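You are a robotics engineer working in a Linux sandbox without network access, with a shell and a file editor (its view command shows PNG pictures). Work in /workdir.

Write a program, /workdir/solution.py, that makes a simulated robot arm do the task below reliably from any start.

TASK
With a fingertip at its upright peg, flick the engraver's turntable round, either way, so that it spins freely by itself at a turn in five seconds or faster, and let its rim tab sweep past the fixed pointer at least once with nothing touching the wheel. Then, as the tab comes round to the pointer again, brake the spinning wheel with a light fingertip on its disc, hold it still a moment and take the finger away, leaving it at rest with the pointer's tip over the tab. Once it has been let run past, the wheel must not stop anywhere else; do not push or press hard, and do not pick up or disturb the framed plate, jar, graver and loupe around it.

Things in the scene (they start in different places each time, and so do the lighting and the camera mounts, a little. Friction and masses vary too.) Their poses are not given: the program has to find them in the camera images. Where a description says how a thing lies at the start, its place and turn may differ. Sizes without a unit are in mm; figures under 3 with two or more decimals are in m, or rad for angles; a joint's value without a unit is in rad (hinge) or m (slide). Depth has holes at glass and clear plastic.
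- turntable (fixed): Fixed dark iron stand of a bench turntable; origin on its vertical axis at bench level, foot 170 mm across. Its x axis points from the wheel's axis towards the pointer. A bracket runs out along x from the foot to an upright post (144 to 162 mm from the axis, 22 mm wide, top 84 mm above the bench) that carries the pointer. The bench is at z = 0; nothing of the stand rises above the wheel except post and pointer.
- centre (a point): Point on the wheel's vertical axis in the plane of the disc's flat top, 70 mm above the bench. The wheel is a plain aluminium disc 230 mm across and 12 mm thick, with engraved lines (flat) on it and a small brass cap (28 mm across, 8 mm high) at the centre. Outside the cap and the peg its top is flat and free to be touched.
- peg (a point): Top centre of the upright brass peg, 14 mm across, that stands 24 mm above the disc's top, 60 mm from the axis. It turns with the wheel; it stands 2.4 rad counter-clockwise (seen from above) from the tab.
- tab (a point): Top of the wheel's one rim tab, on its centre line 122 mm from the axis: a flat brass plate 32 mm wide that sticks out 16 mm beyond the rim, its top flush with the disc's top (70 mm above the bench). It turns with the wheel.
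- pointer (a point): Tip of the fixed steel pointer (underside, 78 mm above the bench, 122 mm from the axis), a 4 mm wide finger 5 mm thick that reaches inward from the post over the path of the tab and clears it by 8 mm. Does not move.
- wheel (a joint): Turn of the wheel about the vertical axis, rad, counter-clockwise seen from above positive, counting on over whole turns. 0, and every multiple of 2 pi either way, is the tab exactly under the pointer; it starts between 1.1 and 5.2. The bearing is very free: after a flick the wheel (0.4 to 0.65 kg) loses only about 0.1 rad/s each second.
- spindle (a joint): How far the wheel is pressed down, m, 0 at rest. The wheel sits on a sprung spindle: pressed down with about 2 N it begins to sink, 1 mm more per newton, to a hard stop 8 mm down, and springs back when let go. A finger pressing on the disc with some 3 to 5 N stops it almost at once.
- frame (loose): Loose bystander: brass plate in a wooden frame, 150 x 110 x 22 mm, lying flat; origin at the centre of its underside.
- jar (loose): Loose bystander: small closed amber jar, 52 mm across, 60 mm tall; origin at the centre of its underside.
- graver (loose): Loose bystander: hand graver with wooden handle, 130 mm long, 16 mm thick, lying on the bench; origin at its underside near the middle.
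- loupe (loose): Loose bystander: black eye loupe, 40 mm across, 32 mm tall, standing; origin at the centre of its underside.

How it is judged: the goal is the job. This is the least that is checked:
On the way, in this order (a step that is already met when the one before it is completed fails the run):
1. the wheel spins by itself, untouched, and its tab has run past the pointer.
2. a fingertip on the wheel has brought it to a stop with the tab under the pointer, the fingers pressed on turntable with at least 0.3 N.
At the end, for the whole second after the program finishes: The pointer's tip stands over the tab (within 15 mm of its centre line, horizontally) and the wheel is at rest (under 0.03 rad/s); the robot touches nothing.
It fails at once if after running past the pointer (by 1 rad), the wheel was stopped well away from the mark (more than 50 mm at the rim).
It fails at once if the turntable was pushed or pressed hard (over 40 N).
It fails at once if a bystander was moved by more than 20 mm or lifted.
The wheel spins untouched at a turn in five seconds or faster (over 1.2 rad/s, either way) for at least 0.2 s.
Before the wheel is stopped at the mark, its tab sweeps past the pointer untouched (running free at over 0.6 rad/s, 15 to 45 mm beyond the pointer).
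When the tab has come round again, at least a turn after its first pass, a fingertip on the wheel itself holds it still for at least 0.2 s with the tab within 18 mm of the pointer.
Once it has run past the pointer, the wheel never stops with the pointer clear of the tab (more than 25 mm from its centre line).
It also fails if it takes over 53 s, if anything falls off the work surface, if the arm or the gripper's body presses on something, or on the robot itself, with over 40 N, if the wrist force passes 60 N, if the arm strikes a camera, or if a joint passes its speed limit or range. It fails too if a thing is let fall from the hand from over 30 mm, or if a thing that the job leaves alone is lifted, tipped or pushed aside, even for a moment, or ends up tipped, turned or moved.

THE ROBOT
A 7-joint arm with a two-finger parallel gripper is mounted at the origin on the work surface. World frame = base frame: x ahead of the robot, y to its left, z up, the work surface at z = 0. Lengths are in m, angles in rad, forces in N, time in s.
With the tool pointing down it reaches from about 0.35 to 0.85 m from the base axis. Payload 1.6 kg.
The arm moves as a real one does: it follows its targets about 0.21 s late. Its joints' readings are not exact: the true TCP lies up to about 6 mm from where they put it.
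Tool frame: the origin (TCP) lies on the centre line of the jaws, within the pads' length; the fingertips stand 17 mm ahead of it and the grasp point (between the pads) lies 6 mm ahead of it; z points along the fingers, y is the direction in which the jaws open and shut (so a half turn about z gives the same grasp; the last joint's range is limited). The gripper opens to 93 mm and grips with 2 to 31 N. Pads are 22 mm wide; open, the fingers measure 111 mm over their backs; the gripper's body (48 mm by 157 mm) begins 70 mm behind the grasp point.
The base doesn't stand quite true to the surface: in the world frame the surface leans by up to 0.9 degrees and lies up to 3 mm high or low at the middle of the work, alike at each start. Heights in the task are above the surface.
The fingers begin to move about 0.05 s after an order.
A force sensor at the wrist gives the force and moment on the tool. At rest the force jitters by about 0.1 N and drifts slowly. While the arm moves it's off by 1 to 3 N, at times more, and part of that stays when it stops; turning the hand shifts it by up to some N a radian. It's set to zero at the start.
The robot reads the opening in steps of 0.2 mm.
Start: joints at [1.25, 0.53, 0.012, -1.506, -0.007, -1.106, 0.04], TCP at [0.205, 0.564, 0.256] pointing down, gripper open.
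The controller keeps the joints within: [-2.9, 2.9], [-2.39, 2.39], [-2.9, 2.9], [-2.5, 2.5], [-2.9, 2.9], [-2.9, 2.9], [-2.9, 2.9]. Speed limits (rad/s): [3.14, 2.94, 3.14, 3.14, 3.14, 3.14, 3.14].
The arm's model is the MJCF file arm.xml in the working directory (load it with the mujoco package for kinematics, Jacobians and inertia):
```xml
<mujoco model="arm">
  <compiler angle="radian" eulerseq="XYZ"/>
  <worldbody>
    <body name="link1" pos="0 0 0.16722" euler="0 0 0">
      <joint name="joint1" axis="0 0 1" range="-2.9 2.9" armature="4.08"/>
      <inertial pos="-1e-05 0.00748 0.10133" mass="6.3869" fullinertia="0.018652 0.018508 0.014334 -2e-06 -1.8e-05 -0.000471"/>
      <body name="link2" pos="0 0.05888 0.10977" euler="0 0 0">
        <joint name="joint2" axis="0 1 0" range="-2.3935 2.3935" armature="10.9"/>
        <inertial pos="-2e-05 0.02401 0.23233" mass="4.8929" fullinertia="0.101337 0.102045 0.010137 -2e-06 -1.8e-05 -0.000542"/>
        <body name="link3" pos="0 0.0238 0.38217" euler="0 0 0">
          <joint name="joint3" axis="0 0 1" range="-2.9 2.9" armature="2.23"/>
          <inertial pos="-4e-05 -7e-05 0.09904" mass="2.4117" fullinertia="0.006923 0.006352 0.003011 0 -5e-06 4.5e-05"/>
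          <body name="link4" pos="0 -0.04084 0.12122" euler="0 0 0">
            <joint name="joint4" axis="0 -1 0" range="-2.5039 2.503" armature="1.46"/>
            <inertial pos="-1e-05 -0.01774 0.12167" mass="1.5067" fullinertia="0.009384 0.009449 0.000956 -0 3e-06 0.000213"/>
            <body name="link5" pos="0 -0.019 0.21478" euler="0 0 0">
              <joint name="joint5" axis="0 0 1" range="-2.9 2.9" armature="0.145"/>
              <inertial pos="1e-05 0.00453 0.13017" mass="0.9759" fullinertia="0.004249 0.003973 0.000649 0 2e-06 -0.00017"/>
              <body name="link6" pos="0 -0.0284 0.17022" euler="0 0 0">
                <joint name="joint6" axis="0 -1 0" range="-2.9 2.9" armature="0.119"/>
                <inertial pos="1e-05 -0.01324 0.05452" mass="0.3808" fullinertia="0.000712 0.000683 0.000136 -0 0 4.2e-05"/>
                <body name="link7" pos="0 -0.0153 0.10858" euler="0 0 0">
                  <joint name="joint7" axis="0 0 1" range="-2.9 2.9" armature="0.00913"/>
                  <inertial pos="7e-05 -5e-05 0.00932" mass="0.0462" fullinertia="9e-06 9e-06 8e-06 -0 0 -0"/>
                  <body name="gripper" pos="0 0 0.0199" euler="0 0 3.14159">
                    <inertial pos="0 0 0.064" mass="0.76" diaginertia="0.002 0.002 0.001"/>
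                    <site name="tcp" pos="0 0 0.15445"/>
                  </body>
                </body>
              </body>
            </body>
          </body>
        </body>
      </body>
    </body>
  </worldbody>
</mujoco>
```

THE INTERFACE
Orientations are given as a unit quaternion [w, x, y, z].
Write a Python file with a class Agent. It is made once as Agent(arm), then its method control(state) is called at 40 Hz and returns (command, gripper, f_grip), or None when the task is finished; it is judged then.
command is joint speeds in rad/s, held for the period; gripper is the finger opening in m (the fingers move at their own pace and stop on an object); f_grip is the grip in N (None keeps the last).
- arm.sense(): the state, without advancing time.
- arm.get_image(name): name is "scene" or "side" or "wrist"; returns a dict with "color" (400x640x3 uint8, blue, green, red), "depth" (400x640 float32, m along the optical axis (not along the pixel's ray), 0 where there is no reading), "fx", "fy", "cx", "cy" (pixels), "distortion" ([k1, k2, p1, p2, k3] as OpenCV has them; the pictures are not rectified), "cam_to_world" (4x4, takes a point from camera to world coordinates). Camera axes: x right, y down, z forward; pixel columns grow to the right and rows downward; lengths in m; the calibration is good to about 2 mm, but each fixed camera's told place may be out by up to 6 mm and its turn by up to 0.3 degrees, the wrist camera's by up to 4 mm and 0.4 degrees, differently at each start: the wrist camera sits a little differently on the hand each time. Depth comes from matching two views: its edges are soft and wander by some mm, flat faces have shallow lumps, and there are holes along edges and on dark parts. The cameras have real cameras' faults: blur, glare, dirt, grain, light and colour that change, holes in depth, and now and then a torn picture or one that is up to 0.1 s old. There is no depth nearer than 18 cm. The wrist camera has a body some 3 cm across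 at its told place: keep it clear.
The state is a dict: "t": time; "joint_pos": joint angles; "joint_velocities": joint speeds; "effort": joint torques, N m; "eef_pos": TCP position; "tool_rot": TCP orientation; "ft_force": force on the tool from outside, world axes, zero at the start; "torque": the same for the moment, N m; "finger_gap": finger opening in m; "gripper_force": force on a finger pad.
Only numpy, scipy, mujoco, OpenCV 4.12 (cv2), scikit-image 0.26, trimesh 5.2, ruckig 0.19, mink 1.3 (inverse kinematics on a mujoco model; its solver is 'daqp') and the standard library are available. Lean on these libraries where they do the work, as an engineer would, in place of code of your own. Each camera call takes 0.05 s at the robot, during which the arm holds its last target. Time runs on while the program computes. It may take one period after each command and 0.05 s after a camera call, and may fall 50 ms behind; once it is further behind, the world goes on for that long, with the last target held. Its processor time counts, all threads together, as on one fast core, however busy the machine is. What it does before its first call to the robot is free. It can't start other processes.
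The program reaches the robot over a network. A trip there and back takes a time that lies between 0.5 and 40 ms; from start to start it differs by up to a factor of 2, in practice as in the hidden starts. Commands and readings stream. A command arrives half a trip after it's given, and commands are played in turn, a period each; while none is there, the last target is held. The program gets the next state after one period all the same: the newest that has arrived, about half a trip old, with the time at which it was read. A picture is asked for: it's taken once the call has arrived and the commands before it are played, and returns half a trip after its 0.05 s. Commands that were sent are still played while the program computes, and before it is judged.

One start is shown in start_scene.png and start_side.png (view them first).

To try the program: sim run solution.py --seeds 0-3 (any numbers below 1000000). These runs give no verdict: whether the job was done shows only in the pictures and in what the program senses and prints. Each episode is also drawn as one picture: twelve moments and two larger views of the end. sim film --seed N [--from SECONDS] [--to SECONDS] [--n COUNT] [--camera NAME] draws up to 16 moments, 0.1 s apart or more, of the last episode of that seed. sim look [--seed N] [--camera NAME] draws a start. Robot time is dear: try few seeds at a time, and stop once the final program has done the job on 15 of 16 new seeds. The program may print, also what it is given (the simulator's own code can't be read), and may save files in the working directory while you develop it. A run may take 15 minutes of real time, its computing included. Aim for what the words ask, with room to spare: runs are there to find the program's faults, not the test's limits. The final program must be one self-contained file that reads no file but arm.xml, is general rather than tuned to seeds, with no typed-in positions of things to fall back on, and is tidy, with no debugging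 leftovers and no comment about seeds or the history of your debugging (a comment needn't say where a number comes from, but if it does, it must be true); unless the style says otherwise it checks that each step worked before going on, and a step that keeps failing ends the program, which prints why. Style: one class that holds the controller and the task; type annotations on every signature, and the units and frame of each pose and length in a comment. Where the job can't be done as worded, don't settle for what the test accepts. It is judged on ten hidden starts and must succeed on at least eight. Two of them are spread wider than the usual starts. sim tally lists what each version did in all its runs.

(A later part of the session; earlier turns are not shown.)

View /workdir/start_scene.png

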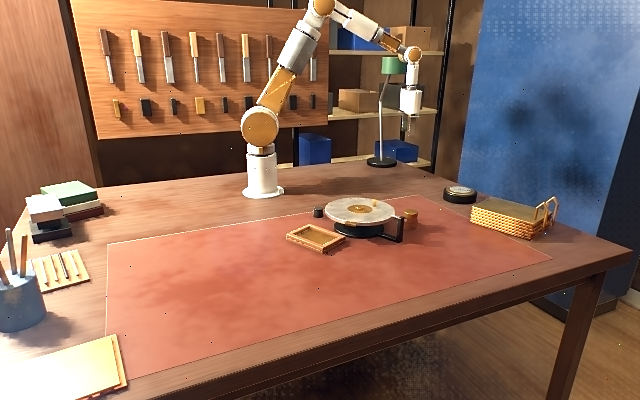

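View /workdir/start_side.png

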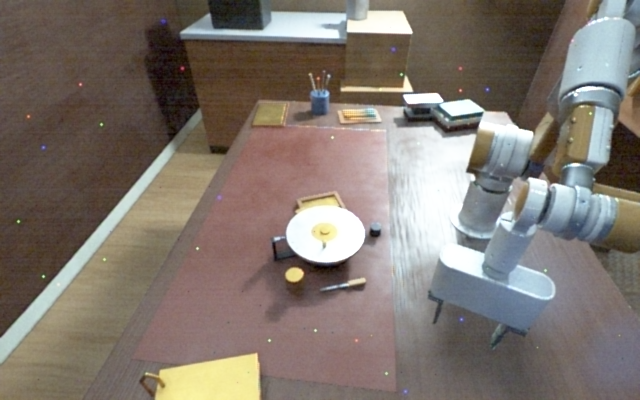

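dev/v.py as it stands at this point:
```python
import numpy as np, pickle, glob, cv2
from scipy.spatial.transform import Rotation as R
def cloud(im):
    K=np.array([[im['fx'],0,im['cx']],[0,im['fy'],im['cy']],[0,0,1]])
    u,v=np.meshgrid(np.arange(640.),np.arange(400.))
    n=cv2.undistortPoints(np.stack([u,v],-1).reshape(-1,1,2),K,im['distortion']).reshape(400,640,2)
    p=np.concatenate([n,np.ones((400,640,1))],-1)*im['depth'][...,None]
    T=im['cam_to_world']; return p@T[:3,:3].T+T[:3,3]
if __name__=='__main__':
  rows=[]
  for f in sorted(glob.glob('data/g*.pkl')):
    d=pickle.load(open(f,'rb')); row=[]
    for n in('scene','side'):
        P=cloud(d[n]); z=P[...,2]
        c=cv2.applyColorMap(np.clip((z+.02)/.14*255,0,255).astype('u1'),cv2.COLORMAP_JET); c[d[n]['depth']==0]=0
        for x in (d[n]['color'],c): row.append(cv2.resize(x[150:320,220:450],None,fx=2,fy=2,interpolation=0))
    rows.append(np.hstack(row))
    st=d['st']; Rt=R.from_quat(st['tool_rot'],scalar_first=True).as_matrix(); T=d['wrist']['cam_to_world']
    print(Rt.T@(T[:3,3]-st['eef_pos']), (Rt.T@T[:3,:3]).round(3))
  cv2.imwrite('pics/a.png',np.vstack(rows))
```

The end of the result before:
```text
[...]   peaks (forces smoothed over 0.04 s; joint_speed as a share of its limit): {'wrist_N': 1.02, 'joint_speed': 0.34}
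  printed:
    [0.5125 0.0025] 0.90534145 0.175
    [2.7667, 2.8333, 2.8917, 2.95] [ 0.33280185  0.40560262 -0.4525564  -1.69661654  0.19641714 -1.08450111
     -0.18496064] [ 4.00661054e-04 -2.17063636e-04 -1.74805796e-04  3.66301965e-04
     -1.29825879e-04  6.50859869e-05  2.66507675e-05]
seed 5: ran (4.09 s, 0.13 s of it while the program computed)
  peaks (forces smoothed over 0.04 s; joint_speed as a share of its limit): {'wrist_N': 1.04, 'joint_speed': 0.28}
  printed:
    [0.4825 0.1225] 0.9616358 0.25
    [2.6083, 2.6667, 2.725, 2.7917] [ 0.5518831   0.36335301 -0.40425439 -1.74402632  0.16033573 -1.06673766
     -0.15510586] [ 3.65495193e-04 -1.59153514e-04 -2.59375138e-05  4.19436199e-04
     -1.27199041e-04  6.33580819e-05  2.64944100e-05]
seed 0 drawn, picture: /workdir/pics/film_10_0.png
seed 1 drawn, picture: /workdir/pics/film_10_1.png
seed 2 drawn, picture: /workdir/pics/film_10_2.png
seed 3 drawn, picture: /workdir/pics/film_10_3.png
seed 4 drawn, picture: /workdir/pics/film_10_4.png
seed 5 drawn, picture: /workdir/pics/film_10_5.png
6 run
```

```bash
cd /workdir; cat > dev/v2.py <<'E'
from v import *
import os
rows=[]
for f in sorted(glob.glob('data/l*.pkl'),key=os.path.getmtime):
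    d=pickle.load(open(f,'rb')); im=d['w'][1]
    z=cloud(im)[...,2]
    c=cv2.applyColorMap(np.clip((z-.03)/.07*255,0,255).astype('u1'),cv2.COLORMAP_JET); c[im['depth']==0]=0
    rows.append(np.hstack([im['color'][:,80:560],c[:,80:560]]))
cv2.imwrite('pics/a.png',np.vstack([np.hstack(rows[i:i+2]) for i in (0,2,4)]))
L=d['log']
for st,p,q in L[::4]: print(round(st['t'],3),(st['eef_pos']-p[:3]-[0,0,.017]).round(4),p.round(3),st['ft_force'].round(2),round(st['finger_gap'],4))
E
python dev/v2.py
```

View /workdir/pics/a.png

```text
0.0 [-0.  0. -0.] [0.204 0.564 0.238 1.223] [0. 0. 0.] 0.0933
0.35 [-0.0017  0.0031 -0.0002] [0.206 0.561 0.239 1.217] [-0.04  0.05  0.01] 0.0884
0.45 [-0.009   0.0166 -0.0009] [0.213 0.547 0.239 1.189] [-0.19  0.37  0.22] 0.0632
0.55 [-0.0214  0.0391 -0.0027] [0.227 0.522 0.241 1.136] [-0.77  0.49 -0.03] 0.0336
0.65 [-0.0354  0.0649 -0.0051] [0.247 0.484 0.244 1.058] [ 0.02  1.58 -0.11] 0.0069
0.75 [-0.0486  0.0902 -0.0067] [0.273 0.437 0.247 0.96 ] [-0.58  1.77 -0.59] 0.0009
0.85 [-0.057   0.1075 -0.0073] [0.3   0.387 0.25  0.856] [ 1.66  0.64 -1.76] 0.0004
0.95 [-0.06    0.1154 -0.007 ] [0.327 0.337 0.254 0.752] [-0.33  2.39  1.4 ] 0.0004
1.05 [-0.0605  0.1182 -0.0064] [0.354 0.287 0.257 0.649] [-3.42  1.21  0.86] 0.0004
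1.15 [-0.0606  0.1193 -0.0061] [0.381 0.237 0.26  0.545] [-0.13  0.81  4.96] 0.0004
1.25 [-0.0602  0.1189 -0.006 ] [0.408 0.188 0.264 0.443] [-1.68  0.49  1.58] 0.0004
1.35 [-0.0554  0.1107 -0.0055] [0.43  0.147 0.266 0.358] [ 0.36 -0.1  -1.79] 0.0004
1.45 [-0.0462  0.0915 -0.0048] [0.446 0.117 0.268 0.297] [ 3.95 -1.93 -0.68] 0.0004
1.55 [-0.0337  0.0661 -0.0032] [0.456 0.1   0.27  0.261] [ 2.85 -0.56 -1.45] 0.0004
1.65 [-0.02    0.0388 -0.0018] [0.459 0.094 0.27  0.249] [ 2.68  0.91 -0.42] 0.0004
1.75 [-0.0094  0.017  -0.0008] [0.459 0.094 0.27  0.249] [ 1.35 -2.24  2.28] 0.0004
1.85 [-0.0041  0.0058 -0.0003] [0.459 0.094 0.27  0.249] [ 2.82 -1.26 -0.75] 0.0004
1.95 [-0.0019  0.0026  0.0001] [0.459 0.094 0.27  0.249] [ 1.63 -0.65  0.31] 0.0004
2.05 [-0.001   0.0018  0.0003] [0.459 0.094 0.27  0.249] [ 2.22 -0.45  0.02] 0.0004
2.15 [-0.0005  0.0013  0.0004] [0.459 0.094 0.27  0.249] [ 1.64 -0.28 -0.02] 0.0004
2.25 [-0.0002  0.0009  0.0003] [0.459 0.094 0.27  0.249] [ 1.27 -0.28 -0.06] 0.0004
2.35 [-0.      0.0006  0.0003] [0.459 0.094 0.27  0.249] [ 1.59 -0.28  0.13] 0.0004
2.45 [0.0001 0.0003 0.0002] [0.459 0.094 0.27  0.249] [ 1.66 -0.5   0.2 ] 0.0004
```

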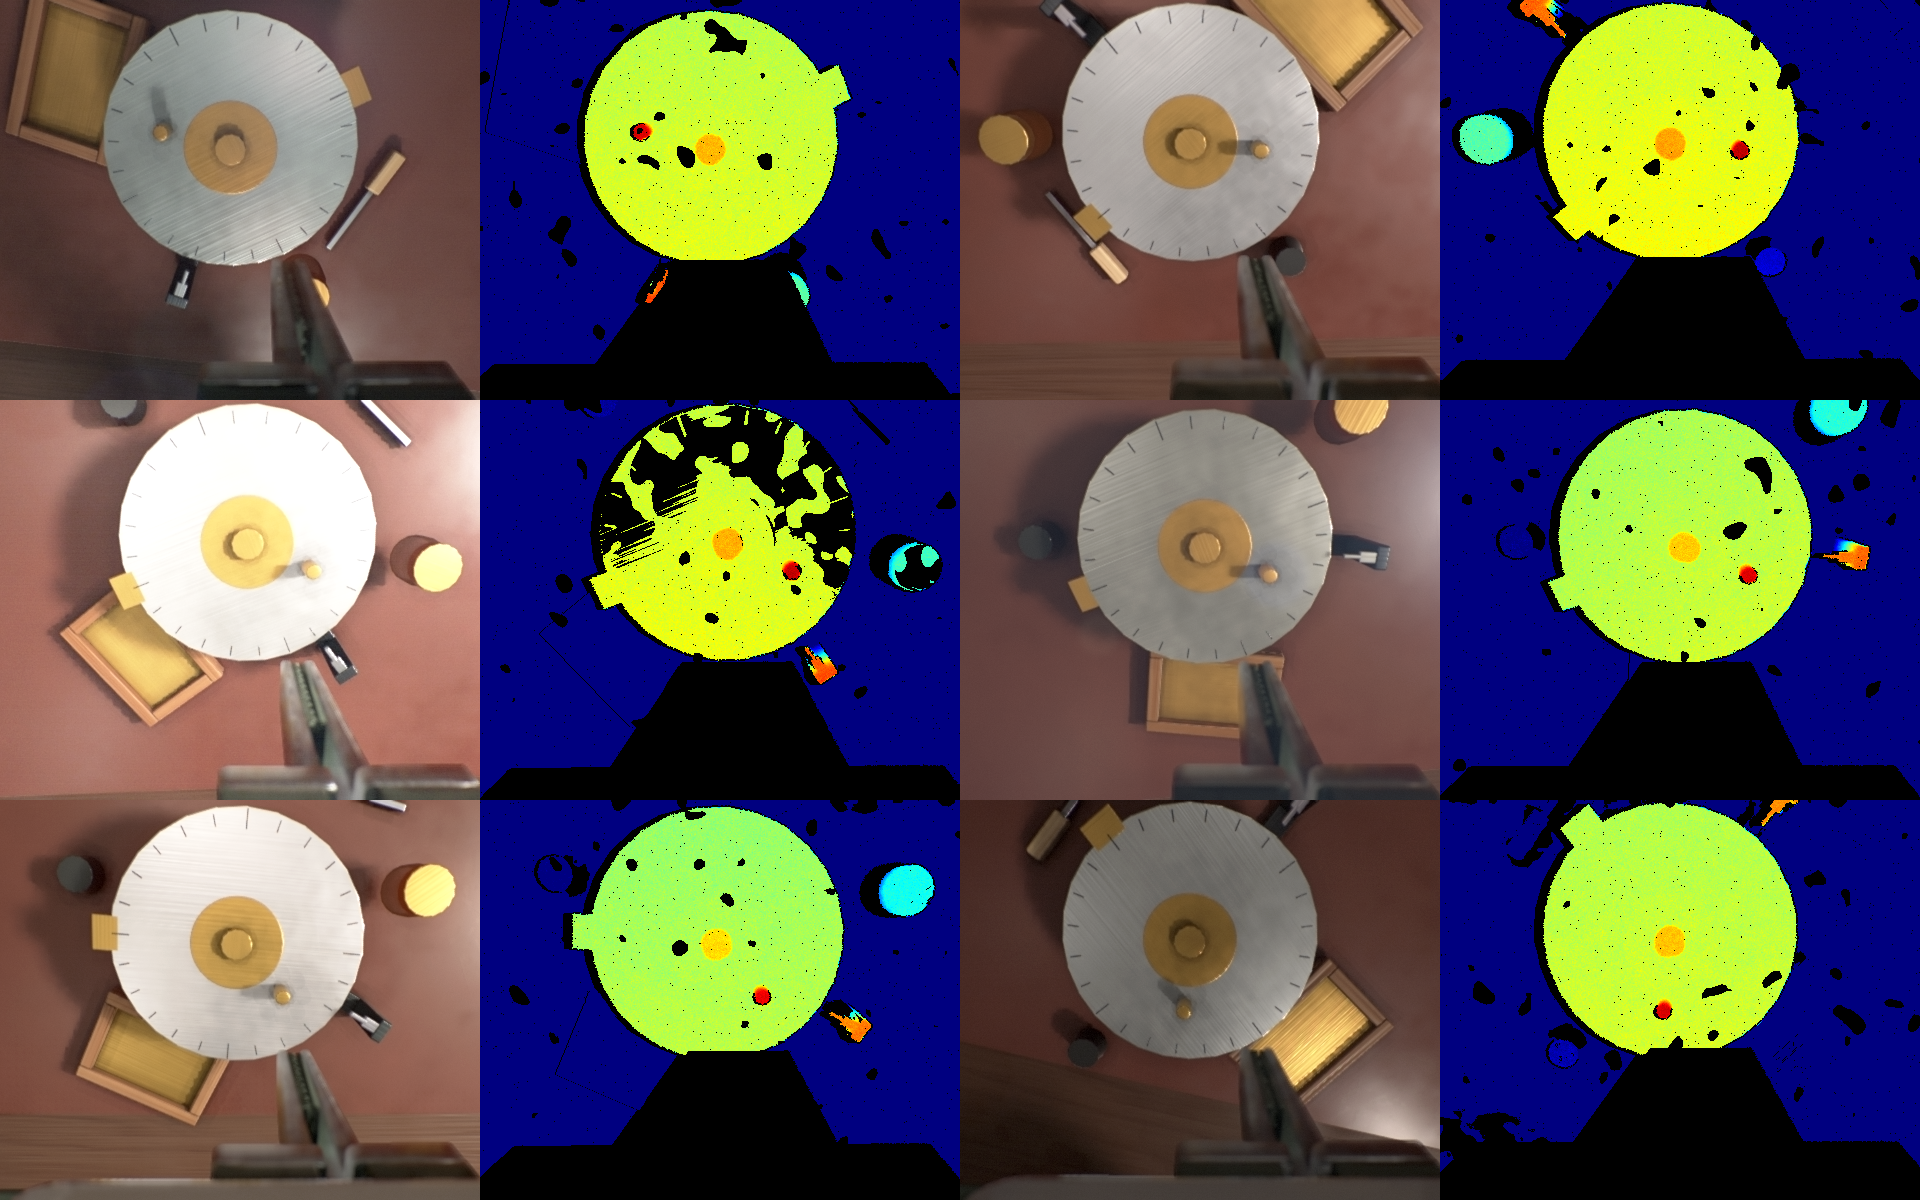

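```bash
cd /workdir; cat > solution.py <<'E'
"""Flick an engraver's turntable, let it coast, and brake it with its tab under the pointer.

The fixed cameras find the turntable and the wrist camera measures it from above. The closed
fingers feel for the disc's height, then flick the peg. While the wheel coasts, the wrist camera
follows tab and peg; a fit of angle against time says when the fingertip has to land on the disc.

Units are m, rad, s and N. "World" is the robot's base frame. A "pose" is [x, y, z, yaw]: the
fingertips' position in the world with the tool pointing down, and the world heading of the tool's
x axis. The "disc frame" has its origin at the centre of the disc's top, z along the disc's normal
and x as near the world's x as that allows; a "bearing" is an angle about its z, from its x.
"""
from collections.abc import Generator, Iterator
from typing import Any

import cv2
import mink
import mujoco
import numpy as np
import ruckig
from scipy.ndimage import correlate1d
from scipy.optimize import least_squares

Picture = dict[str, Any]
Motion = Iterator[np.ndarray]  # joint speeds, rad/s, one set per control period

TURN = 2 * np.pi  # rad
PERIOD = 0.025  # s, of the control loop
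CAMERA_TIME = 0.05  # s from the taking of a picture to the end of its call
TIP_AHEAD = 0.017  # m from the TCP to the fingertips, along the tool's z
GRIP = 15.0  # N, keeps the fingers shut as one fingertip

# The turntable, m: radii from its axis, heights above the disc's top.
DISC_ABOVE_BENCH = 0.070
DISC_RADIUS = 0.115
CAP_RADIUS, CAP_HEIGHT = 0.014, 0.008
PEG_ORBIT, PEG_RADIUS, PEG_HEIGHT = 0.060, 0.007, 0.024
TAB_ORBIT, TAB_WIDTH = 0.122, 0.032
POST_INNER, POST_OUTER, POST_WIDTH, POST_HEIGHT = 0.144, 0.162, 0.022, 0.014
POINTER_WIDTH, POINTER_HEIGHT = 0.004, 0.013
PEG_FROM_TAB = 2.4  # rad, counter-clockwise

# Looking.
BEARINGS = np.arange(1440) * TURN / 1440  # rad, disc frame
VIEW_HEIGHT = 0.205  # m, fingertips above the disc
VIEW_OFFSET = np.array([-0.026, 0.022])  # m along the tool's x and y, fingertips from the axis
FACE_TOLERANCE = 0.004  # m of height within which a depth reading lies on a face

# Flicking.
SAFE_HEIGHT = 0.045  # m above the disc, clear of peg and post
FLICK_HEIGHT = 0.010  # m, fingertips above the disc
FLICK_SPIN = 2.2  # rad/s that the stroke aims at
FLICK_LEAD = 0.35  # rad that the peg turns until it is square to the stroke
FLICK_RUN_UP = 0.027  # m from the finger's centre to the peg's, at the stroke's start
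FLICK_LENGTH = 0.070  # m
LEAST_SPIN = TURN / 5  # rad/s

# Braking.
BRAKE_ORBIT = 0.093  # m from the axis, between the peg's path and the rim
HOVER_HEIGHT = 0.008  # m above the disc, where the braking stroke starts
PRESS_DEPTH = 0.002  # m that the braking stroke goes on past first touch
PRESS_SPEED = 0.04  # m/s
PROBE_SPEED = 0.008  # m/s
TOUCH_FORCE = 1.5  # N
BRAKE_DELAY = 0.23  # s from ordering the fingertip onto the disc to the wheel's standstill
BRAKE_LEAD = 2.4  # s needed from the last picture to the standstill
SLOWEST_BRAKE = 0.6  # rad/s; a slower pass is too near the wheel's dying by itself
LATEST_BRAKE = 42.0  # s
MARK_TOLERANCE = 0.015  # m between the pointer and the tab's centre line


class Agent:
    """The controller and the task. Each step is a generator of joint speeds."""

    def __init__(self, arm: Any) -> None:
        self.arm = arm
        model = mujoco.MjModel.from_xml_path("arm.xml")
        self.joints = mink.Configuration(model)  # the joint targets ordered so far
        self.reach = mink.FrameTask("tcp", "site", position_cost=1.0, orientation_cost=1.0)
        self.posture = mink.PostureTask(model, cost=1e-3)
        self.limits = [
            mink.ConfigurationLimit(model, min_distance_from_limits=0.05),
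            mink.VelocityLimit(model, {model.joint(i).name: 2.4 for i in range(model.njnt)}),
        ]
        self.state: dict[str, Any] = {}
        self.pose = np.zeros(4)  # the pose ordered so far, world
        self.view = np.zeros(4)  # the pose from which the wheel is watched, world
        self.centre = np.zeros(3)  # m, origin of the disc frame in the world
        self.axes = np.eye(3)  # columns: the disc frame's axes in the world
        self.pointer = 0.0  # rad, the pointer's bearing
        self.spot = np.zeros(4)  # the pose at which the fingertip just touches the disc, world
        self.steps = self.task()

    def control(self, state: dict[str, Any]) -> tuple[np.ndarray, float, float] | None:
        self.state = state
        try:
            speeds = next(self.steps, None)
        except RuntimeError as error:
            print(f"Giving up: {error}")
            return None
        return None if speeds is None else (speeds, 0.0, GRIP)

    # ------------------------------------------------------------------ the task

    def task(self) -> Motion:
        self.joints.update(self.state["joint_pos"])
        self.posture.set_target(self.state["joint_pos"])
        tcp = self.joints.get_transform_frame_to_world("tcp", "site").as_matrix()
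        self.pose = np.r_[tcp[:3, 3] - [0, 0, TIP_AHEAD], np.arctan2(tcp[1, 0], tcp[0, 0])]

        self.find_turntable()
        tab = yield from self.survey()
        yield from self.feel_disc()
        sense, stop_time = yield from self.spin(tab)
        yield from self.brake(stop_time)
        yield from self.check_mark(sense)

    def survey(self) -> Generator[np.ndarray, None, float]:
        """Measure the turntable from above; return the tab's bearing, rad."""
        for _ in range(3):
            # With the pointer to one side of the picture, the fingers do not hide it.
            yaw = self.easy_yaw(self.pointer + np.pi / 2)
            along_x, along_y = self.heading(yaw), self.heading(yaw - np.pi / 2)
            place = self.centre + VIEW_OFFSET @ [along_x, along_y] + [0, 0, VIEW_HEIGHT]
            self.view = np.r_[place, yaw]
            yield from self.move(self.view)
            yield from self.wait(0.6)
            pictures = [self.arm.get_image("wrist") for _ in range(4)]
            self.measure_disc(pictures)
            pointer, tab = self.find_pointer(pictures), self.find_tab(pictures)
            self.pointer = self.pointer + np.pi / 3 if pointer is None else pointer
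            if pointer is not None and tab is not None and abs(np.cos(pointer - yaw)) < 0.6:
                return tab
        raise RuntimeError("the wrist camera cannot make out the pointer and the tab")

    def feel_disc(self) -> Motion:
        """Touch the resting disc where it will be braked, and keep that pose."""
        # On the line from the base to the axis, the arm's sway does not turn the wheel.
        outward = np.arctan2(self.centre[1], self.centre[0])
        bearing = outward + np.pi if np.cos(outward - self.pointer) > -0.7 else outward
        self.spot = np.r_[self.to_world(BRAKE_ORBIT * self.heading(bearing)), self.view[3]]
        yield from self.move(self.above(self.spot, SAFE_HEIGHT))
        yield from self.move(self.above(self.spot, 0.012))
        yield from self.wait(0.5)
        forces = []
        while self.pose[2] > self.spot[2] - 0.015:
            forces.append(self.state["ft_force"][2])
            if len(forces) > 8 and min(forces[-2:]) > np.median(forces[-20:]) + TOUCH_FORCE:
                self.spot[2] = self.state["eef_pos"][2] - TIP_AHEAD
                yield from self.move(self.above(self.spot, SAFE_HEIGHT))
                return
            yield self.step_to(self.above(self.pose, -PROBE_SPEED * PERIOD))
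        yield from self.move(self.above(self.spot, SAFE_HEIGHT))
        raise RuntimeError("the fingertip did not feel the disc where the camera saw it")

    def spin(self, tab: float) -> Generator[np.ndarray, None, tuple[float, float]]:
        """Flick the wheel and watch it; return its sense (+1 counter-clockwise) and stop time, s."""
        for _ in range(2):
            # The long way round, the finger is well clear before the tab first meets the pointer.
            sense = 1.0 if self.wrap(tab - self.pointer) > 0 else -1.0
            flick_time = yield from self.flick(tab + PEG_FROM_TAB, sense)
            yield from self.move(self.view)
            yield from self.wait(0.5)
            stop_time = self.watch(sense, flick_time, abs(self.wrap(tab - self.pointer)))
            if stop_time is not None:
                return sense, stop_time
            print("The wheel is not turning; flicking again.")
            tab = yield from self.survey()
        raise RuntimeError("the flick does not set the wheel spinning")

    def flick(self, peg: float, sense: float) -> Generator[np.ndarray, None, float]:
        """Drive the peg (a bearing, rad) with the flat of a finger; return when it leaves, s."""
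        course = peg + sense * (FLICK_LEAD + np.pi / 2)
        start = PEG_ORBIT * self.heading(peg) - FLICK_RUN_UP * self.heading(course)
        start += 0.002 * self.heading(peg + sense * FLICK_LEAD)  # m: the peg swings outward
        lift = self.spot[2] - self.to_world(self.to_disc(self.spot[:3]) * [1, 1, 0])[2]
        yaw = self.easy_yaw(course + np.pi / 2)
        first, last = (
            self.above(np.r_[self.to_world(point), yaw], lift + FLICK_HEIGHT)
            for point in (start, start + FLICK_LENGTH * self.heading(course))
        )
        yield from self.move(self.above(first, SAFE_HEIGHT - FLICK_HEIGHT))
        yield from self.wait(0.2)
        yield from self.move(first)
        yield from self.wait(0.2)
        yield from self.move(last, speed=FLICK_SPIN * PEG_ORBIT, acceleration=0.6)
        flick_time = self.state["t"]
        yield from self.move(self.above(last, SAFE_HEIGHT))
        return flick_time

    def watch(self, sense: float, flick_time: float, start: float) -> float | None:
        """Follow the coasting wheel until it is time to go and brake it.

        Angles here are the tab's travel past the pointer in the sense of the spin, rad: it rested
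        at `start` and first meets the pointer at one turn. Returns the time at which the wheel is
        to stand still, s, or None if it is not turning.
        """
        times, angles = [], []
        last_seen = self.arm.sense()["t"]
        while True:
            picture = self.arm.get_image("wrist")
            now = self.arm.sense()["t"]
            tab = self.find_tab([picture])
            if tab is None:
                if now - last_seen > 2.5:
                    raise RuntimeError("lost sight of the turning wheel")
                continue
            last_seen = now
            times.append(now - CAMERA_TIME)
            angles.append(sense * (tab - self.pointer))
            if len(times) < 15:
                continue

            coast = self.fit_coast(np.array(times) - now, np.array(angles))
            spin = coast.deriv()
            if spin(0) < 0.05:
                return None
            if len(times) < 25:
                continue
            if spin(times[0] - now) < LEAST_SPIN and spin(flick_time - now) < LEAST_SPIN:
                raise RuntimeError("the flick was too weak")
            coast += TURN * round((start + 2 * FLICK_LEAD - coast(flick_time - now)) / TURN)

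            mark = TURN * max(2, np.ceil(coast(BRAKE_LEAD) / TURN))
            due, later = (self.arrival(coast, angle) for angle in (mark, mark + TURN))
            if due is None:
                raise RuntimeError("the wheel will die before its tab comes round to the pointer")
            can_wait = later and spin(later) > SLOWEST_BRAKE and now + later < LATEST_BRAKE
            if due < BRAKE_LEAD + 0.4 and not can_wait:
                print(
                    f"Flicked to {spin(flick_time - now):.2f} rad/s; braking at {spin(due):.2f} "
                    f"rad/s after {round(mark / TURN) - 1} free pass(es)."
                )
                return now + due

    def brake(self, stop_time: float) -> Motion:
        """Land the fingertip on the disc at stop_time (s), hold the wheel still, and lift off."""
        hover = self.above(self.spot, HOVER_HEIGHT)
        yield from self.wait(PERIOD)
        yield from self.move(self.above(self.spot, SAFE_HEIGHT))
        yield from self.move(hover)
        forces = []
        while self.pose[2] > self.spot[2] - PRESS_DEPTH + 1e-6:
            height = PRESS_SPEED * (stop_time - BRAKE_DELAY - self.state["t"])
            height = max(height, self.pose[2] - self.spot[2] - 2 * PRESS_SPEED * PERIOD)
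            forces.append(self.state["ft_force"][2])
            yield self.step_to(self.above(self.spot, np.clip(height, -PRESS_DEPTH, HOVER_HEIGHT)))
        yield from self.wait(1.0)
        press = self.state["ft_force"][2] - np.median(forces[-8:])
        print(f"Held the wheel with {press:.1f} N.")
        yield from self.move(hover, speed=0.02)
        yield from self.move(self.above(self.spot, SAFE_HEIGHT))

    def check_mark(self, sense: float) -> Motion:
        """Look again and make sure that the wheel rests with its tab under the pointer."""
        yield from self.move(self.view)
        yield from self.wait(0.6)
        tabs = []
        for _ in range(2):
            tabs.append(self.find_tab([self.arm.get_image("wrist") for _ in range(3)]))
            yield from self.wait(0.4)
        if None in tabs:
            raise RuntimeError("cannot see where the wheel stopped")
        if abs(self.wrap(tabs[1] - tabs[0])) > 0.015:
            raise RuntimeError("the wheel is still turning")
        miss = sense * self.wrap(tabs[1] - self.pointer) * TAB_ORBIT  # m past the pointer
        if abs(miss) > MARK_TOLERANCE:
            raise RuntimeError(f"the tab stopped {1000 * miss:+.0f} mm past the pointer")
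        print(f"Done: the tab rests {1000 * miss:+.1f} mm past the pointer.")

    # ------------------------------------------------------------------ the wheel's motion

    @classmethod
    def fit_coast(cls, times: np.ndarray, angles: np.ndarray) -> np.polynomial.Polynomial:
        """Fit travel (rad) against time from now (s), discounting stale and torn pictures."""
        recent = times > times[-1] - 6.0
        times, angles = times[recent], angles[recent]
        spin = np.median(cls.wrap(angles[3:] - angles[:-3]) / (times[3:] - times[:-3]))
        drift = np.exp(1j * (angles - spin * times))
        middle = np.angle(drift.mean())
        travel = spin * times + middle + np.angle(drift * np.exp(-1j * middle))
        basis = np.vander(times, 3, increasing=True)
        fit = least_squares(
            lambda c: basis @ c - travel, np.linalg.lstsq(basis, travel)[0], lambda c: basis.copy(),
            loss="cauchy", f_scale=0.015,
        )
        return np.polynomial.Polynomial(fit.x)

    @staticmethod
    def arrival(coast: np.polynomial.Polynomial, angle: float) -> float | None:
        """Time from now (s) at which the travel reaches `angle` (rad); None if it never does."""
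        ahead = [t.real for t in (coast - angle).roots() if t.imag == 0 and t.real > 0]
        return min(ahead, default=None)

    # ------------------------------------------------------------------ seeing

    def find_turntable(self) -> None:
        """Set a rough centre and pointer bearing from the fixed cameras' depth."""
        cell, half = 0.005, 1.0  # m: cell and half width of a world map about the base
        size = round(2 * half / cell)
        radius = np.hypot(*np.mgrid[-36:37, -36:37]) * cell
        inside, around = radius < DISC_RADIUS - cell, (radius > 0.135) & (radius < 0.175)
        template = inside / inside.sum() - around / around.sum()
        for _ in range(3):
            score, clouds = np.zeros((size, size)), []
            for name in ("scene", "side"):
                points = self.cloud(self.arm.get_image(name))
                points = points[np.hypot(points[:, 0], points[:, 1]) < half - cell]
                points[:, 2] -= np.median(points[np.abs(points[:, 2]) < 0.03, 2]) + DISC_ABOVE_BENCH
                cells = ((points[np.abs(points[:, 2]) < 0.015, :2] + half) / cell).astype(int)
                raised = np.zeros((size, size), np.float32)
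                raised[cells[:, 0], cells[:, 1]] = 1
                raised = cv2.morphologyEx(raised, cv2.MORPH_CLOSE, np.ones((3, 3)))
                score += cv2.filter2D(raised, -1, template) / 2
                clouds.append(points)
            if score.max() > 0.45:
                break
        else:
            raise RuntimeError("the fixed cameras do not show the turntable")
        middle = (np.array(np.unravel_index(score.argmax(), score.shape)) + 0.5) * cell - half
        self.centre = np.r_[middle, DISC_ABOVE_BENCH]

        x, y, z = (np.vstack(clouds) - np.r_[middle, 0]).T
        post = (np.abs(np.hypot(x, y) - POST_INNER) < 0.022) & (np.abs(z - POST_HEIGHT) < 0.008)
        votes, edges = np.histogram(np.arctan2(y[post], x[post]), 72, (-np.pi, np.pi))
        self.pointer = edges[correlate1d(votes, [1, 1, 1], mode="wrap").argmax()] + np.pi / 72

    def measure_disc(self, pictures: list[Picture]) -> None:
        """Refine the disc frame from wrist pictures taken above it."""
        points = np.vstack([self.cloud(picture) for picture in pictures]) - self.centre
        top = points[(np.hypot(points[:, 0], points[:, 1]) < 0.1) & (np.abs(points[:, 2]) < 0.02)]
        if len(top) < 500:
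            raise RuntimeError("the disc is not where the fixed cameras showed it")
        basis = np.c_[top[:, :2], np.ones(len(top))]
        slope_x, slope_y, height = least_squares(
            lambda c: basis @ c - top[:, 2], [0, 0, np.median(top[:, 2])], lambda c: basis.copy(),
            loss="cauchy", f_scale=0.001,
        ).x
        x_axis, normal = np.array([1, 0, slope_x]), np.array([-slope_x, -slope_y, 1])
        axes = np.c_[x_axis, np.cross(normal, x_axis), normal]
        self.axes = axes / np.linalg.norm(axes, axis=0)
        self.centre = self.centre + [0, 0, height]

        cell, slack = 0.001, 25  # m, and how many cells the rough centre may be out by
        scores = []
        for radius, height in ((DISC_RADIUS, 0.0), (CAP_RADIUS, CAP_HEIGHT)):
            half = round(radius / cell) + slack
            x, y = np.mgrid[-half:half + 1, -half:half + 1] * cell
            seen = self.face_evidence(pictures, np.dstack([x, y, np.full_like(x, height)]))
            shape = (np.hypot(x, y) <= radius)[slack:-slack, slack:-slack]
            scores.append(cv2.matchTemplate(np.float32(seen), np.float32(shape), cv2.TM_CCORR))
        score = sum(scores)
        best = np.argwhere(score > score.max() - 60).mean(axis=0)
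        self.centre = self.to_world(np.r_[(best - slack) * cell, 0])

    def find_pointer(self, pictures: list[Picture]) -> float | None:
        """The pointer's bearing, rad, from the tops of post and pointer; None if unseen."""
        post = np.arange(POST_INNER + 0.002, POST_OUTER - 0.001, 0.002)
        finger = np.arange(TAB_ORBIT + 0.002, POST_INNER - 0.003, 0.002)
        score = self.ring_score(pictures, post, np.full_like(post, POST_WIDTH), POST_HEIGHT)
        score += self.ring_score(pictures, finger, np.full_like(finger, POINTER_WIDTH), POINTER_HEIGHT)
        return self.peak(score, 0.02)

    def find_tab(self, pictures: list[Picture]) -> float | None:
        """The tab's bearing, rad, from the tops of tab and peg together; None if unseen."""
        tab = TAB_ORBIT + np.arange(-0.003, 0.0071, 0.002)
        across = np.arange(-0.005, 0.0051, 0.002)
        chords = 2 * np.sqrt(PEG_RADIUS**2 - across**2)
        score = np.maximum(self.ring_score(pictures, tab, np.full_like(tab, TAB_WIDTH), 0.0), 0)
        score += np.maximum(
            self.ring_score(pictures, PEG_ORBIT + across, chords, PEG_HEIGHT, PEG_FROM_TAB), 0
        )
        return self.peak(score, 0.09)

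    def ring_score(
        self, pictures: list[Picture], radii: np.ndarray, widths: np.ndarray, height: float,
        offset: float = 0.0,
    ) -> np.ndarray:
        """For each of BEARINGS, how much of a flat face is seen `offset` rad further round.

        The face has the given widths at the given radii and lies at `height` (m, disc frame).
        The score is the length seen on it less the length seen through it, m, summed over the radii.
        """
        rings = radii[:, None, None] * self.heading(BEARINGS + offset) + [0, 0, height]
        score = np.zeros(len(BEARINGS))
        for seen, radius, width in zip(self.face_evidence(pictures, rings), radii, widths):
            arc = radius * BEARINGS[1]
            window = np.full(2 * int(width / arc / 2) + 1, arc)
            score += correlate1d(seen, window, mode="wrap")
        return score

    @classmethod
    def peak(cls, score: np.ndarray, least: float) -> float | None:
        """The bearing (rad) of the middle of the score's peak; None if it is lower than `least`."""
        if score.max() < least:
            return None
        best = BEARINGS[score.argmax()]
        offsets = cls.wrap(BEARINGS - best)
        weights = np.maximum(score - 0.7 * score.max(), 0) * (np.abs(offsets) < 0.2)
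        return best + np.average(offsets, weights=weights)

    def face_evidence(self, pictures: list[Picture], points: np.ndarray) -> np.ndarray:
        """For points (m, disc frame): +1 on a seen surface, -1 seen through, 0 hidden; averaged."""
        world = self.to_world(points)
        total = np.zeros(points.shape[:-1])
        for picture in pictures:
            camera = picture["cam_to_world"]
            x, y, z = np.moveaxis((world - camera[:3, 3]) @ camera[:3, :3], -1, 0)
            x, y = x / z, y / z
            k1, k2, p1, p2, k3 = picture["distortion"]
            r2 = x * x + y * y
            gain = 1 + r2 * (k1 + r2 * (k2 + r2 * k3))
            u = picture["cx"] + picture["fx"] * (x * gain + 2 * p1 * x * y + p2 * (r2 + 2 * x * x))
            v = picture["cy"] + picture["fy"] * (y * gain + 2 * p2 * x * y + p1 * (r2 + 2 * y * y))
            depth = cv2.remap(picture["depth"], np.float32(u), np.float32(v), cv2.INTER_NEAREST)
            below = (depth / z - 1) * (camera[2, 3] - world[..., 2])  # m, reading under the point
            total += 1.0 * (np.abs(below) <= FACE_TOLERANCE) - (below > FACE_TOLERANCE)
        return total / len(pictures)

    @staticmethod
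    def cloud(picture: Picture) -> np.ndarray:
        """The depth readings of every other row and column as points, m, world."""
        rows, columns = 2 * np.argwhere(picture["depth"][::2, ::2] > 0).T
        matrix = np.array(
            [[picture["fx"], 0, picture["cx"]], [0, picture["fy"], picture["cy"]], [0, 0, 1]]
        )
        pixels = np.c_[columns, rows].astype(float)[:, None]
        rays = cv2.undistortPoints(pixels, matrix, picture["distortion"])[:, 0]
        points = np.c_[rays, np.ones(len(rays))] * picture["depth"][rows, columns, None]
        return points @ picture["cam_to_world"][:3, :3].T + picture["cam_to_world"][:3, 3]

    # ------------------------------------------------------------------ moving

    def move(self, goal: np.ndarray, speed: float = 0.5, acceleration: float = 1.5) -> Motion:
        """Go straight to a pose (world) within a speed, m/s, and an acceleration, m/s^2."""
        shift = goal - self.pose
        length, turn = max(np.linalg.norm(shift[:3]), 1e-6), max(abs(shift[3]), 1e-6)
        request, path = ruckig.InputParameter(1), ruckig.Trajectory(1)
        request.current_position, request.target_position = [0.0], [1.0]
        request.max_velocity = [min(speed / length, 1.8 / turn)]
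        request.max_acceleration = [min(acceleration / length, 6.0 / turn)]
        request.max_jerk = [12 * request.max_acceleration[0]]
        ruckig.Ruckig(1).calculate(request, path)
        for time in np.arange(PERIOD, path.duration + PERIOD, PERIOD):
            yield self.step_to(goal - shift * (1 - path.at_time(min(time, path.duration))[0][0]))

    def wait(self, duration: float) -> Motion:
        """Hold the pose for a duration, s."""
        for _ in range(round(duration / PERIOD)):
            yield self.step_to(self.pose)

    def step_to(self, pose: np.ndarray) -> np.ndarray:
        """The joint speeds, rad/s, that bring the targets to a pose (world) in one period."""
        rotation = mink.SO3.from_z_radians(pose[3]) @ mink.SO3.from_x_radians(np.pi)
        tcp = pose[:3] + [0, 0, TIP_AHEAD]
        self.reach.set_target(mink.SE3.from_rotation_and_translation(rotation, tcp))
        speeds = mink.solve_ik(
            self.joints, [self.reach, self.posture], PERIOD, "daqp", 1e-5, limits=self.limits
        )
        self.joints.integrate_inplace(speeds, PERIOD)
        if np.linalg.norm(self.reach.compute_error(self.joints)[:3]) > 0.02:
            raise RuntimeError("the arm cannot reach where it has to go")
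        self.pose = pose.copy()
        return speeds

    # ------------------------------------------------------------------ geometry

    def easy_yaw(self, yaw: float) -> float:
        """Of a yaw and its opposite (rad, world), the one that turns the last joint least."""
        outward = np.arctan2(self.centre[1], self.centre[0])
        return outward + self.wrap(2 * (yaw - outward)) / 2

    def to_world(self, points: np.ndarray) -> np.ndarray:
        """Points, m, from the disc frame to the world."""
        return self.centre + points @ self.axes.T

    def to_disc(self, points: np.ndarray) -> np.ndarray:
        """Points, m, from the world to the disc frame."""
        return (points - self.centre) @ self.axes

    @staticmethod
    def above(pose: np.ndarray, height: float) -> np.ndarray:
        """A pose (world) raised by a height, m."""
        return pose + [0, 0, height, 0]

    @staticmethod
    def heading(angle: float | np.ndarray) -> np.ndarray:
        """The level unit vector(s) at an angle, rad, from the x axis."""
        return np.stack([np.cos(angle), np.sin(angle), np.zeros_like(angle)], axis=-1)

    @staticmethod
    def wrap(angle: float | np.ndarray) -> float | np.ndarray:
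        """An angle, rad, brought into [-pi, pi)."""
        return (angle + np.pi) % TURN - np.pi
E
cat > dev/off.py <<'E'
import sys,glob,pickle,os,time; sys.path.insert(0,'.')
import numpy as np, cv2, solution as S
def top(a,im,h,half=.18,cell=.0006):
    x,y=np.mgrid[-half:half:cell,-half:half:cell]
    W=a.to_world(np.dstack([x,y,x*0+h])); T=im['cam_to_world']; P=((W-T[:3,3])@T[:3,:3]).reshape(-1,3)
    K=np.array([[im['fx'],0,im['cx']],[0,im['fy'],im['cy']],[0,0,1]])
    uv=cv2.projectPoints(P,np.zeros(3),np.zeros(3),K,im['distortion'])[0].reshape(*x.shape,2).astype('f4')
    o=cv2.remap(im['color'],uv[...,0],uv[...,1],1)
    return o,lambda r,b:(int(round((r*np.sin(b)+half)/cell)),int(round((r*np.cos(b)+half)/cell)))
if __name__=='__main__':
  out=[]
  for f in sorted(glob.glob('data/l*.pkl'),key=os.path.getmtime):
    d=pickle.load(open(f,'rb'))
    class Arm:
        def get_image(s,n): return d['fixed'][n=='side']
    a=S.Agent(Arm()); t=time.process_time(); a.find_turntable(); c0=a.centre.copy(); p0=a.pointer; t1=time.process_time()
    a.measure_disc(d['w']); t2=time.process_time(); p=a.find_pointer(d['w']); t3=time.process_time(); tb=a.find_tab(d['w'][:1]); t4=time.process_time()
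    print(c0,a.centre.round(4),a.axes[:,2].round(4),p0%S.TURN,p,[a.find_pointer([w]) for w in d['w']],np.round([a.find_tab([w]) for w in d['w']],4),np.diff([t,t1,t2,t3,t4]).round(3))
    o,px=top(a,d['w'][0],0); o2,_=top(a,d['w'][0],.013)
    x,y=np.mgrid[:o.shape[0],:o.shape[1]]; m=(np.hypot(x-300,y-300)*.0006>.117)&(abs(S.Agent.wrap(np.arctan2(y-300,x-300)-(p or p0)))<.3); o[m]=o2[m]
    cv2.circle(o,px(0,0),int(.115/.0006),(0,255,0)); cv2.line(o,px(.1,tb),px(.14,tb),(255,0,0))
    if p: cv2.line(o,px(.1,p),px(.12,p),(0,0,255));cv2.line(o,px(.155,p),px(.18,p),(0,0,255))
    out.append(o)
  cv2.imwrite('pics/a.png',np.vstack([np.hstack(out[:3]),np.hstack(out[3:6])]))
E
python dev/off.py
```

View /workdir/pics/a.png

```text
[0.5825 0.0725 0.07  ] [0.575  0.088  0.0707] [ 0.0138 -0.      0.9999] 2.836160034490785 2.9267036717551624 [np.float64(2.9290993826828253), np.float64(2.9235839585142815), np.float64(2.9269194315225344), np.float64(2.926826331981955)] [5.3048 5.302  5.3036 5.3042] [0.339 0.477 0.032 0.003]
[ 0.5525 -0.0075  0.07  ] [0.547  0.004  0.0722] [ 0.0135 -0.0014  0.9999] 0.8290313946973065 0.7481608921866627 [np.float64(0.7482109129583229), np.float64(0.7477078663174695), np.float64(0.7489592561660432), np.float64(0.7477084211034288)] [2.2333 2.234  2.2357 2.2339] [0.132 0.492 0.05  0.03 ]
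[ 0.6175 -0.0325  0.07  ] [ 0.6161 -0.0307  0.0713] [ 0.012  -0.0043  0.9999] 3.70882466048795 3.75438495159051 [np.float64(3.754085761375285), np.float64(3.754144570824886), np.float64(3.754894665348159), np.float64(3.754350317114092)] [1.897  1.902  1.9015 1.8997] [0.132 0.268 0.032 0.003]
[ 0.6325 -0.0825  0.07  ] [ 0.622  -0.083   0.0693] [0.0117 0.0043 0.9999] 4.494222823885399 4.538855923043151 [np.float64(4.540168952896266), np.float64(4.537909521678526), np.float64(4.539113254813511), np.float64(4.538163194209609)] [1.8106 1.8117 1.8147 1.8092] [0.155 0.377 0.047 0.014]
[0.5125 0.0025 0.07  ] [0.5103 0.0085 0.0681] [1.390e-02 9.000e-04 9.999e-01] 4.145156973486532 4.185577760101557 [np.float64(4.186186690136032), np.float64(4.18646047007616), np.float64(4.184700877422773), np.float64(4.18489555338116)] [1.492  1.4904 1.4897 1.4914] [0.251 0.365 0.046 0.016]
[0.4825 0.1275 0.07  ] [0.4801 0.1347 0.0699] [0.0114 0.0031 0.9999] 5.803219762881146 5.857518307903974 [np.float64(5.855408604255566), np.float64(5.858986756656662), np.float64(5.85828899178916), np.float64(5.857293290279871)] [0.9056 0.9027 0.9029 0.9029] [0.212 0.581 0.05  0.012]
```

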